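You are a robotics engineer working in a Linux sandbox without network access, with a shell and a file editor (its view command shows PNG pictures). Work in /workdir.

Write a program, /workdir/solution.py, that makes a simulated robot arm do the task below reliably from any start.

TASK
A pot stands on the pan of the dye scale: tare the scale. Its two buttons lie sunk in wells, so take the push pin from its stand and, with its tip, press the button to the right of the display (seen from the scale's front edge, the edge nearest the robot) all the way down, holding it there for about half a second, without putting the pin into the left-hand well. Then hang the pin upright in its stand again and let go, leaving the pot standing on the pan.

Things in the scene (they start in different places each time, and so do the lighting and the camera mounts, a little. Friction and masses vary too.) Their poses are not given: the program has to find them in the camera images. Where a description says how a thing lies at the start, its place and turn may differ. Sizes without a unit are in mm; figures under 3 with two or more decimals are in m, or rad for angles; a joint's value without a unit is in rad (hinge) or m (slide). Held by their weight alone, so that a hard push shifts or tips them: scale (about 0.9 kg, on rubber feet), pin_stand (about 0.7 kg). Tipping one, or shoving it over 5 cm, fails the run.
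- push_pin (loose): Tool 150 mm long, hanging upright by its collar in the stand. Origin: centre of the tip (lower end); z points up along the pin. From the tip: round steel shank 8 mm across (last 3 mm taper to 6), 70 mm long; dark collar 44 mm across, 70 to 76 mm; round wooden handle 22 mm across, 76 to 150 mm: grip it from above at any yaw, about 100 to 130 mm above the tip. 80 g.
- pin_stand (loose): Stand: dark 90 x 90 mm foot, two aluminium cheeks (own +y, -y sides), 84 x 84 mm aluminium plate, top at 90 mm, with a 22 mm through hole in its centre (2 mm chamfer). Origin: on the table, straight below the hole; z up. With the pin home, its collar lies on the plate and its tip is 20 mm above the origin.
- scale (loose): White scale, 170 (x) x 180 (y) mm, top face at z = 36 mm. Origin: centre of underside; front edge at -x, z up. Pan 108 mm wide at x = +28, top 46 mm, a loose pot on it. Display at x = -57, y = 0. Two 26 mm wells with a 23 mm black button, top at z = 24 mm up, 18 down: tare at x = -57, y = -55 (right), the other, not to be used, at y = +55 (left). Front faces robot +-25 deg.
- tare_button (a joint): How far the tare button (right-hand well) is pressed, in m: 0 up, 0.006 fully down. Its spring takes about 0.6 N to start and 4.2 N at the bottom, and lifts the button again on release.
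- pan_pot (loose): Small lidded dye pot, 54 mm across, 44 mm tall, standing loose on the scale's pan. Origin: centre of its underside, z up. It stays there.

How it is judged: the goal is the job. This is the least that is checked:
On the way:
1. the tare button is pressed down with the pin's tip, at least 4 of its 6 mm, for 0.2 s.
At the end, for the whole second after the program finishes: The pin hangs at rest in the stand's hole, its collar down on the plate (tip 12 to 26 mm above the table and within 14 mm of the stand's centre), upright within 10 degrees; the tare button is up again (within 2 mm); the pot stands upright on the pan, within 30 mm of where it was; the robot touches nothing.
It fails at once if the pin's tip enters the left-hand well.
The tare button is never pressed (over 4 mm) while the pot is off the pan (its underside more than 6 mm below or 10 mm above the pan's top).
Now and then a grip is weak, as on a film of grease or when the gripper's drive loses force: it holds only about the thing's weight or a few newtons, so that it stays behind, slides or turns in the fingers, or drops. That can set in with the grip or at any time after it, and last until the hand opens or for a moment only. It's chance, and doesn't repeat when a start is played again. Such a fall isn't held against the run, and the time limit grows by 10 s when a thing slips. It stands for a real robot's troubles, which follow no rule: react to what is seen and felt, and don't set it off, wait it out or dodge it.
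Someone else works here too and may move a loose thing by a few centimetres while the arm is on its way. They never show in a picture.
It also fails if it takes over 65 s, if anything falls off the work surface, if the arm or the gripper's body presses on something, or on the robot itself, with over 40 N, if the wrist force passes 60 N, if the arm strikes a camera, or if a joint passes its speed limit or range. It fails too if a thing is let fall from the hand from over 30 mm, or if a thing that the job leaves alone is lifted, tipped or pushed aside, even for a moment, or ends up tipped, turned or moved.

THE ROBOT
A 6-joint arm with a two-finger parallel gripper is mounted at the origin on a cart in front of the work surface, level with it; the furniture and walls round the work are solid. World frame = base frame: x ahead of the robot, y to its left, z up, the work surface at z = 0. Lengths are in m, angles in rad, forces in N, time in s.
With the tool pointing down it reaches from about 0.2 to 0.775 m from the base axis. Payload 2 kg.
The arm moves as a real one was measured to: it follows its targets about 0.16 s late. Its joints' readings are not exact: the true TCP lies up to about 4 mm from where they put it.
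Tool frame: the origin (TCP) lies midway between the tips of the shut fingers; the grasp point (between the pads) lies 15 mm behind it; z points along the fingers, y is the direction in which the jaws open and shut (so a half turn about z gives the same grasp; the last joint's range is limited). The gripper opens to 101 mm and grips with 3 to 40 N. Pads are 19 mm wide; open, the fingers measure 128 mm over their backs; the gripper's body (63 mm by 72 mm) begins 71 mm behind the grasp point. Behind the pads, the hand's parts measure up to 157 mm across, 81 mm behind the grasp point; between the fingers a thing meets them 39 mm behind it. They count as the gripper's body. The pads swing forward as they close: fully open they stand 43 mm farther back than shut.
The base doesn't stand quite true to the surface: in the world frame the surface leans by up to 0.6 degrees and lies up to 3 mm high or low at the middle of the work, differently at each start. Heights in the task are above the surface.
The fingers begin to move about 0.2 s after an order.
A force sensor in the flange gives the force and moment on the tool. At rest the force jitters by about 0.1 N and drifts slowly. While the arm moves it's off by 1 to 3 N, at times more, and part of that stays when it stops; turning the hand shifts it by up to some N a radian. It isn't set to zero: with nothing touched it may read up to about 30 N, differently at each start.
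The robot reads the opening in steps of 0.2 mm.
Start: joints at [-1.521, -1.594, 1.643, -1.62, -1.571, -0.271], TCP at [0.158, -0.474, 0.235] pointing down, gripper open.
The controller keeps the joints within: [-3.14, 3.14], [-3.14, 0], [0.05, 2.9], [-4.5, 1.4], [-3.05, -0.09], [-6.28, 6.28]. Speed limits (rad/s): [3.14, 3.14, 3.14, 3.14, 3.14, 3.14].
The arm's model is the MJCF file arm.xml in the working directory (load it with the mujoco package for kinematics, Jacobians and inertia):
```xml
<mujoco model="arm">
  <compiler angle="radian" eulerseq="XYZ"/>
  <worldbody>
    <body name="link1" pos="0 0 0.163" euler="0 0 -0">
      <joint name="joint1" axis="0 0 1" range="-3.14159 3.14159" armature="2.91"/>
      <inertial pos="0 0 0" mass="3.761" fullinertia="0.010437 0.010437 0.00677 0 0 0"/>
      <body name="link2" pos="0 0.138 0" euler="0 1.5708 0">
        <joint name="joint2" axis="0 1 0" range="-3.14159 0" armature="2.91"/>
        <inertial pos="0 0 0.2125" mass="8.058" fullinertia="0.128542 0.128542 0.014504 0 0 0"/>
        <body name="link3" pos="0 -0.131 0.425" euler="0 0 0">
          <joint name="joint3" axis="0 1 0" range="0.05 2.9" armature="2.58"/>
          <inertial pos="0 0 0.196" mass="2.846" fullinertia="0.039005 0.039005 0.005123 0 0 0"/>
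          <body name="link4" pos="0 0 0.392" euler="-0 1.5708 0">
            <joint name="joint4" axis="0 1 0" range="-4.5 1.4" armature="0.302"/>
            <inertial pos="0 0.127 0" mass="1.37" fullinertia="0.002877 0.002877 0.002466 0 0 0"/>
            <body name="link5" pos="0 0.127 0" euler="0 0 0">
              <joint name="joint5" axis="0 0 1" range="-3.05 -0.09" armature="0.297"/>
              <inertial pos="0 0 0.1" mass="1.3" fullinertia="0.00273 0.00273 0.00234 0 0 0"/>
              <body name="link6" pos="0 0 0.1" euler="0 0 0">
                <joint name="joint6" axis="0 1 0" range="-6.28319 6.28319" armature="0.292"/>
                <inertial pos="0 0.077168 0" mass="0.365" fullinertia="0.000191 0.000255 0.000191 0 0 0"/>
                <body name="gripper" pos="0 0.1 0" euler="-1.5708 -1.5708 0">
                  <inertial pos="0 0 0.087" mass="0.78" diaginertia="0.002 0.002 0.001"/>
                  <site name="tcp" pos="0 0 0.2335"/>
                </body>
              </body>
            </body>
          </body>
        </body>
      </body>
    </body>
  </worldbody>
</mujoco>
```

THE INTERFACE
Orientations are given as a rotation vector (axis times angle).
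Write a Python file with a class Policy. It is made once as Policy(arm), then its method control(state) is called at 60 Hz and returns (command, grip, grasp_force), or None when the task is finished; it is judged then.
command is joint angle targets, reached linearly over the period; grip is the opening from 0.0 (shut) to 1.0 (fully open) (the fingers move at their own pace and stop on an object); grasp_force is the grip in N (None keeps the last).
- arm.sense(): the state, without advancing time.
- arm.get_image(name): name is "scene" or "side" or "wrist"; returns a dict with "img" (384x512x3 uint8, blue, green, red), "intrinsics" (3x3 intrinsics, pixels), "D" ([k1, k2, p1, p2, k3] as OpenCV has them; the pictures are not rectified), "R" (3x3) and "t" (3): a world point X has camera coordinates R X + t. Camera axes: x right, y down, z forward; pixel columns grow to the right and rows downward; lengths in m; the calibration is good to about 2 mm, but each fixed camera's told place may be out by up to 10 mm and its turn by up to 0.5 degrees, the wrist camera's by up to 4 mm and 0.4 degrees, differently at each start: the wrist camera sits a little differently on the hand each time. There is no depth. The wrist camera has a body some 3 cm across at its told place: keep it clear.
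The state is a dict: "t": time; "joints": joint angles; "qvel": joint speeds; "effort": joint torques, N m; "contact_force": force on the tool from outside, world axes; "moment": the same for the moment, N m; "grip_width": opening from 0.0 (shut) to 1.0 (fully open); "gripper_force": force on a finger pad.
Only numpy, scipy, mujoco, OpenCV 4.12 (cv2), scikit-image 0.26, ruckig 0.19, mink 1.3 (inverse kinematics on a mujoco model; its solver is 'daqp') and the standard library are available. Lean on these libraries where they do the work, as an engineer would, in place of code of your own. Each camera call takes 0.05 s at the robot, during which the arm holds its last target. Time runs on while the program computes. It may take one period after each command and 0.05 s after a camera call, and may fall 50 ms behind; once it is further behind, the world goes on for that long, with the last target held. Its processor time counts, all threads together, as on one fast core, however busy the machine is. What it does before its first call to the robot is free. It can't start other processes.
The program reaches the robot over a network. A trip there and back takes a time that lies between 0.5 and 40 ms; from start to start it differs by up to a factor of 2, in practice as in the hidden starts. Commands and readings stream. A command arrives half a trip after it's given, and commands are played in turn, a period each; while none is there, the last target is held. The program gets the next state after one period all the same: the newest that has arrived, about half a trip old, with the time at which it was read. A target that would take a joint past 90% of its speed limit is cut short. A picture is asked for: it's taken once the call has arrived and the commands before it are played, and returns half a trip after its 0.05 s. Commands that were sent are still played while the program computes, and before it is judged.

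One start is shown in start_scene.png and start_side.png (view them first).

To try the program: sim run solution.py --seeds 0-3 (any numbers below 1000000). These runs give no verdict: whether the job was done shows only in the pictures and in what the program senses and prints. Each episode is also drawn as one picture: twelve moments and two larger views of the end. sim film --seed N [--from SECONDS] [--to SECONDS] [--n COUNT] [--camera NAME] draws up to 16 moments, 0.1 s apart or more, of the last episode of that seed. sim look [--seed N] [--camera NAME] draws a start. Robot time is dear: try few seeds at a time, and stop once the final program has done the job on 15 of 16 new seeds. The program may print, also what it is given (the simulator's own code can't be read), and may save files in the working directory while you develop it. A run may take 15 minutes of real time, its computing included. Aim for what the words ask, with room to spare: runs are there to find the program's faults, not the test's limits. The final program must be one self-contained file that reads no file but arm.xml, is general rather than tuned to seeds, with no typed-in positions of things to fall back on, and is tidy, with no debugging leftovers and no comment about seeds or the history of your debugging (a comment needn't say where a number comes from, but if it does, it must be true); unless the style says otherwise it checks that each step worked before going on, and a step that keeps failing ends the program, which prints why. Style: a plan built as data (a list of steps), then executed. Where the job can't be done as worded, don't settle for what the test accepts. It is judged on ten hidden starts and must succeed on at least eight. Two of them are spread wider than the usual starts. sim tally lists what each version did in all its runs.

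```bash
cd /workdir; ls -la; sim --help; cat arm.xml | head -5; nproc; python -V
```

View /workdir/start_scene.png

View /workdir/start_side.png

```text
total 508
drwxr-xr-x  3 agent agent   4096 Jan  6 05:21 .
drwxr-xr-x 23 root  root    4096 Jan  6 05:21 ..
-rw-r--r--  1 agent agent   1909 Jan  1  1970 arm.xml
drwxr-xr-x  2 agent agent   4096 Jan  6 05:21 pics
-rw-r--r--  1 agent agent 315267 Jan  1  1970 start_scene.png
-rw-r--r--  1 agent agent 187738 Jan  1  1970 start_side.png
usage: sim [-h] {run,look,film,tally} ...

positional arguments:
  {run,look,film,tally}

options:
  -h, --help            show this help message and exit
<mujoco model="arm">
  <compiler angle="radian" eulerseq="XYZ"/>
  <worldbody>
    <body name="link1" pos="0 0 0.163" euler="0 0 -0">
      <joint name="joint1" axis="0 0 1" range="-3.14159 3.14159" armature="2.91"/>
4
Python 3.13.15
```

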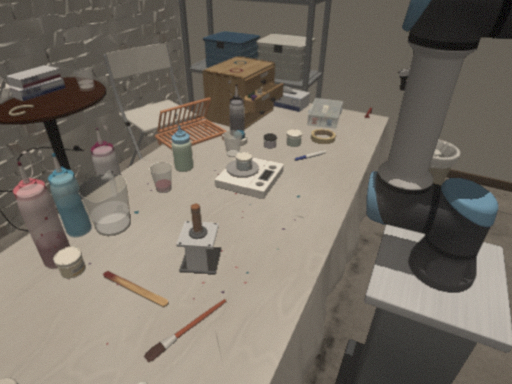

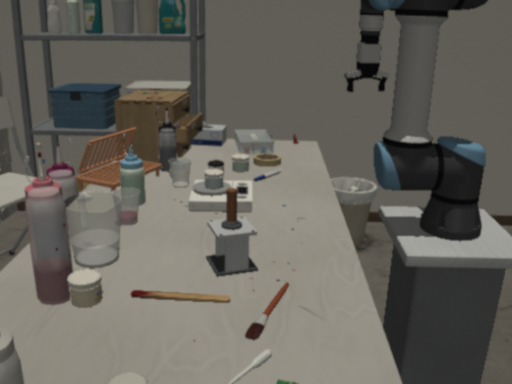

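```bash
cd /workdir; for c in run look film tally; do sim $c --help; done; ls pics; for s in 1 2 3 4 5 6; do sim look --seed $s; done; ls pics
```

```text
usage: sim run [-h] [--seeds SEEDS] [--film] program

positional arguments:
  program

options:
  -h, --help     show this help message and exit
  --seeds SEEDS
  --film
usage: sim look [-h] [--seed SEED] [--camera CAMERA]

options:
  -h, --help       show this help message and exit
  --seed SEED
  --camera CAMERA
usage: sim film [-h] [--seed SEED] [--from START] [--to STOP] [--n N]
                [--camera CAMERA]

options:
  -h, --help       show this help message and exit
  --seed SEED
  --from START
  --to STOP
  --n N
  --camera CAMERA
usage: sim tally [-h] [program]

positional arguments:
  program

options:
  -h, --help  show this help message and exit
picture: /workdir/pics/look_1.png
picture: /workdir/pics/look_2.png
picture: /workdir/pics/look_3.png
picture: /workdir/pics/look_4.png
picture: /workdir/pics/look_5.png
picture: /workdir/pics/look_6.png
look_1.png
look_2.png
look_3.png
look_4.png
look_5.png
look_6.png
```

```bash
cd /workdir; python -c "
import cv2,numpy as np
a=[cv2.imread(f'pics/look_{i}.png') for i in range(1,7)]
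print(a[0].shape)
cv2.imwrite('m.png',np.vstack([np.hstack(a[:3]),np.hstack(a[3:])]) if a[0].shape[1]<600 else np.vstack(a[:3]))"
```

View /workdir/m.png

```text
(384, 512, 3)
```

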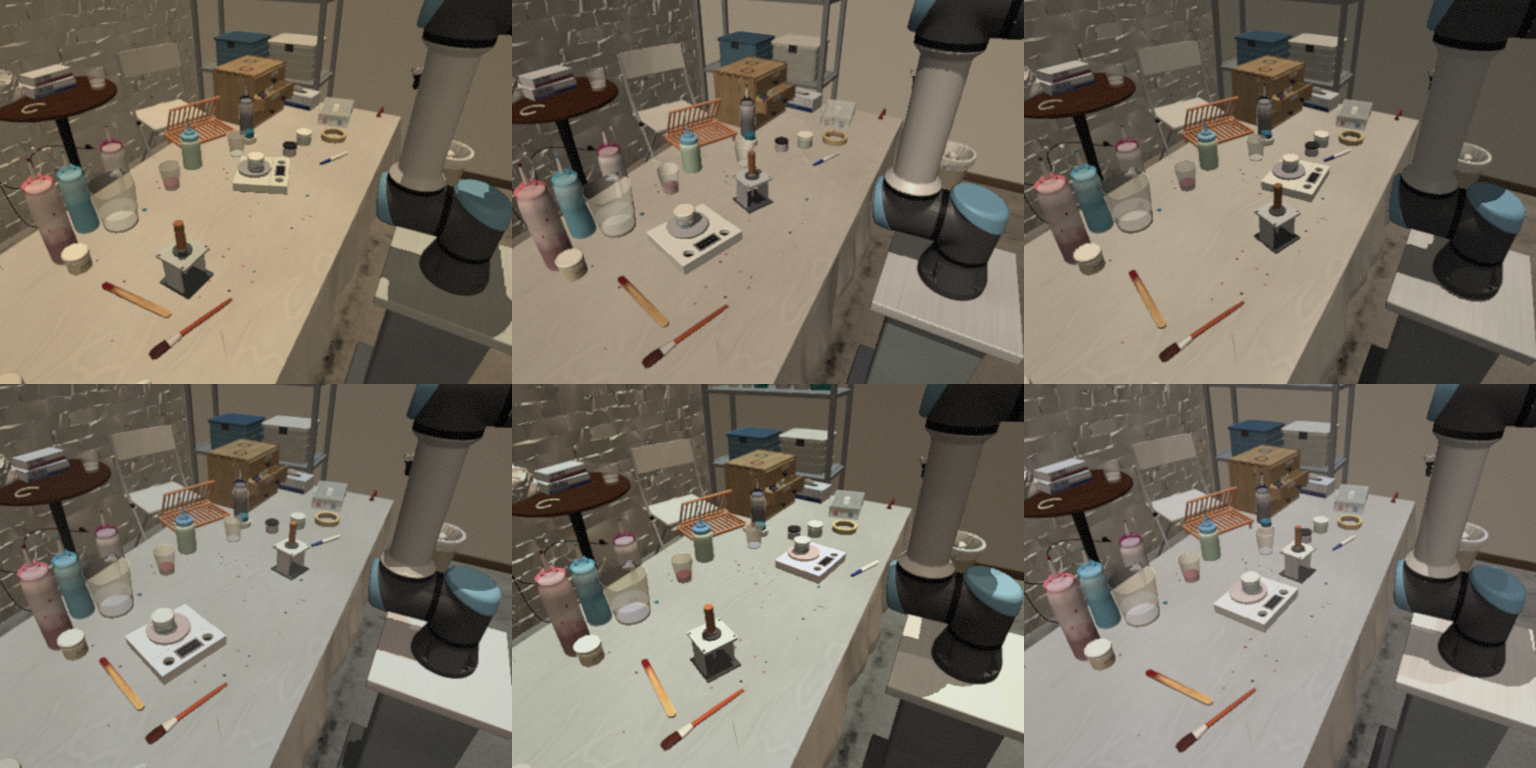

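```bash
cd /workdir; mkdir -p d; cat > probe0.py <<'E'
import numpy as np, mujoco, cv2, pickle
np.set_printoptions(precision=4,suppress=True)
class Policy:
    def __init__(s,arm):
        s.arm=arm; s.m=mujoco.MjModel.from_xml_path('arm.xml'); s.d=mujoco.MjData(s.m)
    def control(s,st):
        print(st)
        s.d.qpos[:]=st['joints']; mujoco.mj_kinematics(s.m,s.d)
        p=s.d.site_xpos[0]; R=s.d.site_xmat[0].reshape(3,3); print(p,R)
        o={}
        for n in ['scene','side','wrist']:
            im=s.arm.get_image(n); o[n]=im
            c=-im['R'].T@im['t']
            print(n,im.keys(),im['intrinsics'],im['D'],c,im['R'])
            if n=='wrist': print('in tool',R.T@(c-p),R.T@im['R'].T); cv2.imwrite('d/w0.png',im['img'])
        pickle.dump(o,open('d/p0.pkl','wb'))
        return None
E
sim run probe0.py --seeds 1
```

View /workdir/d/w0.png

```text
seed 1: ran (1.47 s)
  peaks (forces smoothed over 0.04 s; joint_speed as a share of its limit): {'wrist_N': 0.04, 'joint_speed': 0.0}
  printed:
    {'t': 0.0, 'joints': array([-1.5213, -1.5939,  1.6434, -1.6203, -1.5708, -0.2713]), 'qvel': array([-0.0009,  0.0008, -0.0026,  0.0004,  0.0022,  0.0017]), 'effort': array([  0.193 , -21.7247, -22.4944,  -2.3909,   0.0237,   0.0053]), 'contact_force': array([ 0.6766, -4.9037, -2.1478]), 'moment': array([0.0156, 0.0011, 0.0112]), 'gripper_force': 0.0, 'grip_width': 0.9997619047619049}
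    [ 0.1577 -0.4745  0.235 ] [[ 0.3153 -0.949  -0.    ]
     [-0.949  -0.3153  0.    ]
     [-0.      0.     -1.    ]]
    scene dict_keys(['img', 'intrinsics', 'D', 'R', 't']) [[361.4813   0.     255.0432]
     [  0.     361.4813 189.6176]
     [  0.       0.       1.    ]] [-0.0284  0.      0.      0.      0.    ] [0.1494 0.7447 0.6404] [[-0.8863 -0.4632  0.0022]
     [-0.2654  0.5037 -0.8221]
     [ 0.3797 -0.7292 -0.5693]]
    side dict_keys(['img', 'intrinsics', 'D', 'R', 't']) [[521.1833   0.     249.803 ]
     [  0.     521.1833 191.0907]
     [  0.       0.       1.    ]] [-0.0887  0.      0.      0.      0.    ] [0.5007 1.2251 0.5005] [[-1.     -0.0065  0.0021]
     [-0.0041  0.3335 -0.9427]
     [ 0.0055 -0.9427 -0.3336]]
    wrist dict_keys(['img', 'intrinsics', 'D', 'R', 't']) [[276.1769   0.     259.5094]
     [  0.     276.1769 198.2214]
     [  0.       0.       1.    ]] [-0.0331  0.      0.      0.      0.    ] [ 0.2072 -0.5566  0.4099] [[-0.9491 -0.3149  0.    ]
     [-0.2877  0.8672  0.4064]
     [-0.128   0.3858 -0.9137]]
    in tool [ 0.0935 -0.0211 -0.1749] [[-0.0004 -0.9137 -0.4064]
     [ 1.     -0.0004 -0.0001]
     [-0.     -0.4064  0.9137]]
1 run
```

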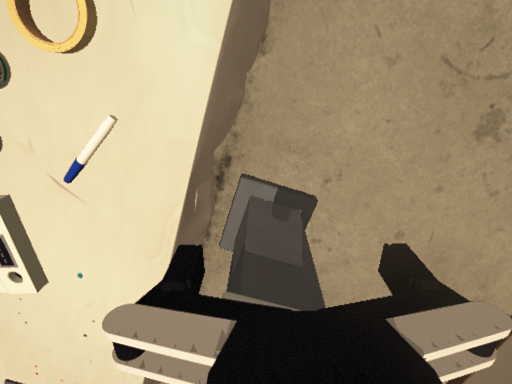

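```bash
cd /workdir; cat > probe1.py <<'E'
import numpy as np, mujoco, cv2, pickle, mink, time, os
from scipy.spatial.transform import Rotation as Ro
np.set_printoptions(precision=4,suppress=True)
def down(yaw): return Ro.from_euler('z',yaw).as_matrix()@np.diag([1.,-1,-1])
class Policy:
    def __init__(s,arm):
        s.arm=arm; s.m=mujoco.MjModel.from_xml_path('arm.xml'); s.c=mink.Configuration(s.m)
        s.task=mink.FrameTask('tcp','site',1.,1.); s.g=s.run(); s.log=[]
    def ik(s,p,R,q):
        s.c.update(q); s.task.set_target(mink.SE3.from_rotation_and_translation(mink.SO3.from_matrix(R),np.array(p,float)))
        for i in range(30):
            v=mink.solve_ik(s.c,[s.task],1.,'daqp',damping=1e-3,limits=[]); v*=min(1,.3/np.abs(v).max()); s.c.integrate_inplace(v,1.)
            if np.abs(v).max()<1e-5:break
        return s.c.q
    def run(s):
        q=s.st['joints'].copy(); out=[]
        for p,yaw,T in [((.55,0,.35),0,2.2),((.5,-.2,.2),0,1.3),((.5,0,.2),0,1),((.5,.2,.2),0,1),((.5,.2,.2),-1.5,1.5)]:
            q1=s.ik(p,down(yaw),q); print(q1)
            for u in np.linspace(0,1,int(T*60)):
                yield q+(q1-q)*(10*u**3-15*u**4+6*u**5),1.,None
            q=q1
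            for i in range(24): yield q,1.,None
            im=s.arm.get_image('wrist'); im['q']=s.st['joints']; out.append(im)
            s.c.update(s.st['joints']); T=s.c.get_transform_frame_to_world('tcp','site'); R=T.rotation().as_matrix()
            print(T.translation(),R.T@(-im['R'].T@im['t']-T.translation()),s.st['contact_force'])
        out+= [s.arm.get_image('scene'),s.arm.get_image('side')]
        pickle.dump((out,s.log),open(f'd/p1_{time.time_ns()}.pkl','wb'))
    def control(s,st):
        s.st=st; r=next(s.g,None); s.log.append((st,r)); return r
E
sim run probe1.py --seeds 1-4; python -c "
import pickle,glob,cv2,numpy as np
rows=[np.hstack([i['img'] for i in pickle.load(open(f,'rb'))[0][:4]]) for f in sorted(glob.glob('d/p1_*'))]
cv2.imwrite('m.png',np.vstack(rows))"; ls d
```

View /workdir/m.png

```text
seed 1: ran (10.72 s)
  peaks (forces smoothed over 0.04 s; joint_speed as a share of its limit): {'wrist_N': 1.21, 'joint_speed': 0.58}
  printed:
    [-0.2461 -1.4431  1.1879 -1.3156 -1.5708 -0.2461]
    [ 0.55 -0.    0.35] [ 0.0935 -0.0211 -0.1749] [ 2.6359  1.4967 -2.735 ]
    [-0.632  -1.4926  1.6287 -1.7069 -1.5708 -0.632 ]
    [ 0.5 -0.2  0.2] [ 0.0935 -0.0211 -0.1749] [ 2.777   2.1221 -2.3669]
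    [-0.2713 -1.5861  1.7254 -1.7102 -1.5708 -0.2713]
    [ 0.5    -0.0001  0.2   ] [ 0.0935 -0.0211 -0.1749] [ 2.6118  1.3875 -2.2553]
    [ 0.129  -1.4926  1.6287 -1.7069 -1.5708  0.129 ]
    [0.5    0.1999 0.2   ] [ 0.0935 -0.0211 -0.1749] [ 2.8892  0.953  -2.3601]
    [ 0.129  -1.4926  1.6287 -1.7069 -1.5708  1.629 ]
    [0.5 0.2 0.2] [ 0.0935 -0.0211 -0.1749] [-0.6514 -5.4946 -2.2167]
seed 2: ran (10.74 s)
  peaks (forces smoothed over 0.04 s; joint_speed as a share of its limit): {'wrist_N': 1.22, 'joint_speed': 0.58}
  printed:
    [-0.2461 -1.4431  1.1879 -1.3156 -1.5708 -0.2461]
    [ 0.55 -0.    0.35] [ 0.0935 -0.0211 -0.1749] [-0.568   0.0447 -7.1188]
    [-0.632  -1.4926  1.6287 -1.7069 -1.5708 -0.632 ]
    [ 0.5 -0.2  0.2] [ 0.0935 -0.0211 -0.1749] [-0.2262  0.3972 -6.7842]
    [-0.2713 -1.5861  1.7254 -1.7102 -1.5708 -0.2713]
    [ 0.5    -0.0001  0.2   ] [ 0.0935 -0.0211 -0.1749] [-0.4432  0.236  -7.0913]
    [ 0.129  -1.4926  1.6287 -1.7069 -1.5708  0.129 ]
    [0.5    0.1999 0.2   ] [ 0.0935 -0.0211 -0.1749] [-1.1205  0.1797 -7.103 ]
    [ 0.129  -1.4926  1.6287 -1.7069 -1.5708  1.629 ]
    [0.5 0.2 0.2] [ 0.0935 -0.0211 -0.1749] [-0.1175 -2.6521 -7.2873]
seed 3: ran (10.75 s)
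  peaks (forces smoothed over 0.04 s; joint_speed as a share of its limit): {'wrist_N': 1.22, 'joint_speed': 0.58}
  printed:
    [-0.2461 -1.4431  1.1879 -1.3156 -1.5708 -0.2461]
    [ 0.55 -0.    0.35] [ 0.0935 -0.0211 -0.1749] [ 0.2019 -0.1812 -0.2028]
    [-0.632  -1.4926  1.6287 -1.7069 -1.5708 -0.632 ]
    [ 0.5 -0.2  0.2] [ 0.0935 -0.0211 -0.1749] [0.4976 0.0796 0.4394]
    [-0.2713 -1.5861  1.7254 -1.7102 -1.5708 -0.2713]
    [ 0.5    -0.0001  0.2   ] [ 0.0935 -0.0211 -0.1749] [0.8445 0.3399 0.0584]
    [ 0.129  -1.4926  1.6287 -1.7069 -1.5708  0.129 ]
    [0.5    0.1999 0.2   ] [ 0.0935 -0.0211 -0.1749] [ 0.095  -0.5239 -0.1773]
    [ 0.129  -1.4926  1.6287 -1.7069 -1.5708  1.629 ]
    [0.5 0.2 0.2] [ 0.0935 -0.0211 -0.1749] [ 2.298 -0.447 -0.029]
seed 4: ran (10.76 s)
  peaks (forces smoothed over 0.04 s; joint_speed as a share of its limit): {'wrist_N': 1.22, 'joint_speed': 0.58}
  printed:
    [-0.2461 -1.4431  1.1879 -1.3156 -1.5708 -0.2461]
    [ 0.55 -0.    0.35] [ 0.0935 -0.0211 -0.1749] [-1.7412 -2.0726 -1.6175]
    [-0.632  -1.4926  1.6287 -1.7069 -1.5708 -0.632 ]
    [ 0.5 -0.2  0.2] [ 0.0935 -0.0211 -0.1749] [-1.2236 -2.1563 -1.3997]
    [-0.2713 -1.5861  1.7254 -1.7102 -1.5708 -0.2713]
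    [ 0.5    -0.0001  0.2   ] [ 0.0935 -0.0211 -0.1749] [-1.0801 -2.237  -1.8703]
    [ 0.129  -1.4926  1.6287 -1.7069 -1.5708  0.129 ]
    [0.5    0.1999 0.2   ] [ 0.0935 -0.0211 -0.1749] [-0.9149 -2.4552 -1.9806]
    [ 0.129  -1.4926  1.6287 -1.7069 -1.5708  1.629 ]
    [0.5 0.2 0.2] [ 0.0935 -0.0211 -0.1749] [-6.2755  0.1344 -1.4429]
seed 1 drawn, picture: /workdir/pics/film_5_1.png
seed 2 drawn, picture: /workdir/pics/film_5_2.png
seed 3 drawn, picture: /workdir/pics/film_5_3.png
seed 4 drawn, picture: /workdir/pics/film_5_4.png
4 run
p0.pkl
p1_1799213023517702559.pkl
p1_1799213023546351372.pkl
p1_1799213024458214740.pkl
p1_1799213025574049273.pkl
w0.png
```

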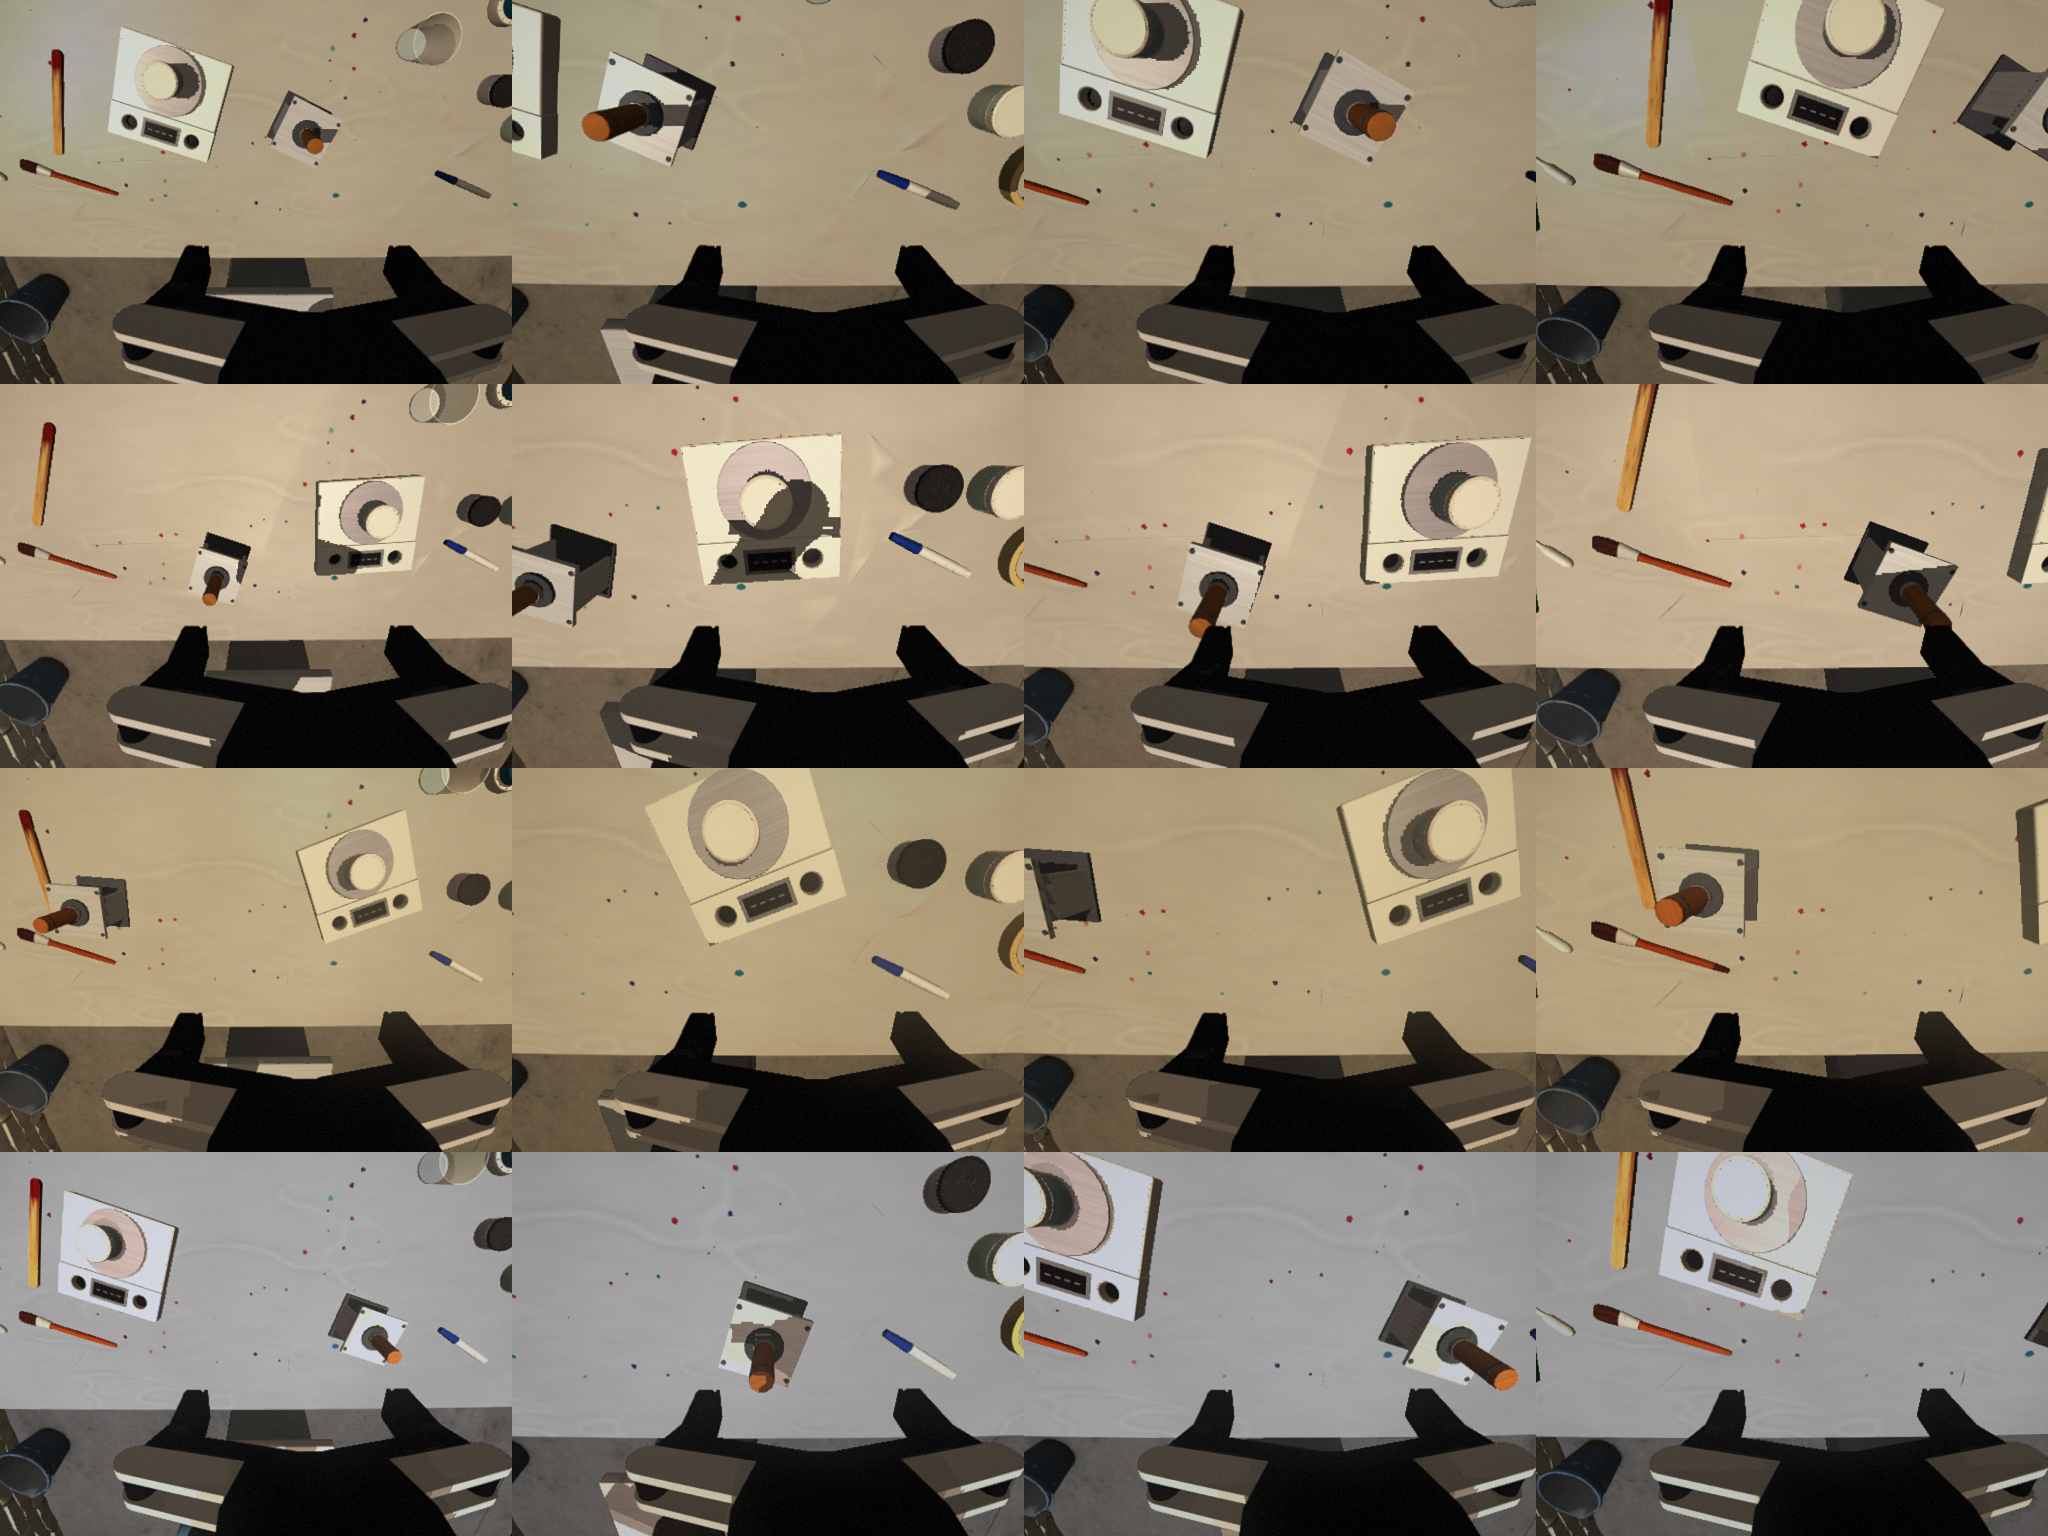

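```bash
cd /workdir; cat > z.py <<'E'
import pickle,glob,cv2,numpy as np
D=[pickle.load(open(f,'rb')) for f in sorted(glob.glob('d/p1_*'))]
def rect(im,z,c,h,res):
    g=np.arange(-h,h,res); X,Y=np.meshgrid(c[0]-g,c[1]-g,indexing='ij')
    P=np.stack([X,Y,X*0+z],-1)@im['R'].T+im['t']; x=P[...,:2]/P[...,2:]; x*=1+im['D'][0]*(x**2).sum(-1,keepdims=True)
    K=im['intrinsics']; u=(x*K[0,0]+K[:2,2]).astype('f4'); return cv2.remap(im['img'],u,None,cv2.INTER_CUBIC)
def bp(im,u,z):
    x=cv2.undistortPoints(np.array([[u]],float),im['intrinsics'],im['D'])[0,0]; d=im['R'].T@[*x,1]; c=-im['R'].T@im['t']; return c+d*(z-c[2])/d[2]
L=[(0,3,(285,110),.036),(1,1,(258,178),.036),(2,1,(255,130),.036),(3,3,(200,120),.036),(0,2,(333,115),.09),(1,2,(192,205),.09),(2,3,(165,125),.09),(3,1,(252,195),.09)]
o=[]
for a,b,u,z in L:
    im=D[a][0][b]; c=bp(im,u,z); print(c); o.append(rect(im,z,c,.1,.0004))
cv2.imwrite('m.png',np.vstack([np.hstack(o[:4]),np.hstack(o[4:])]))
for d in D: print(d[0][0]['intrinsics'].ravel()[[0,2,5]],d[0][0]['D'][0], [(-i['R'].T@i['t']).round(3) for i in d[0][-2:]])
log=D[0][1]; print(len(log),[round(l[0]['t'],3) for l in log[150:165]])
E
python z.py
```

View /workdir/m.png

View /workdir/pics/film_5_2.png

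```text
[0.55665996 0.19095857 0.036     ]
[ 0.47154911 -0.17688122  0.036     ]
[ 0.53328005 -0.17340834  0.036     ]
[0.54528186 0.292281   0.036     ]
[ 0.55787496 -0.05248189  0.09      ]
[0.45832993 0.09829379 0.09      ]
[0.54820627 0.31701911 0.09      ]
[ 0.47074183 -0.17041277  0.09      ]
[276.17690033 259.50942485 198.2214129 ] -0.03305763558736313 [array([0.119, 0.723, 0.648]), array([0.502, 1.219, 0.505])]
[276.17690033 259.50942485 198.2214129 ] -0.03305763558736313 [array([0.125, 0.738, 0.644]), array([0.473, 1.22 , 0.495])]
[276.17690033 259.50942485 198.2214129 ] -0.03305763558736313 [array([0.149, 0.745, 0.64 ]), array([0.501, 1.225, 0.501])]
[276.17690033 259.50942485 198.2214129 ] -0.03305763558736313 [array([0.141, 0.751, 0.667]), array([0.488, 1.226, 0.503])]
540 [2.5, 2.517, 2.533, 2.55, 2.567, 2.583, 2.6, 2.675, 2.692, 2.708, 2.725, 2.742, 2.758, 2.775, 2.792]
```

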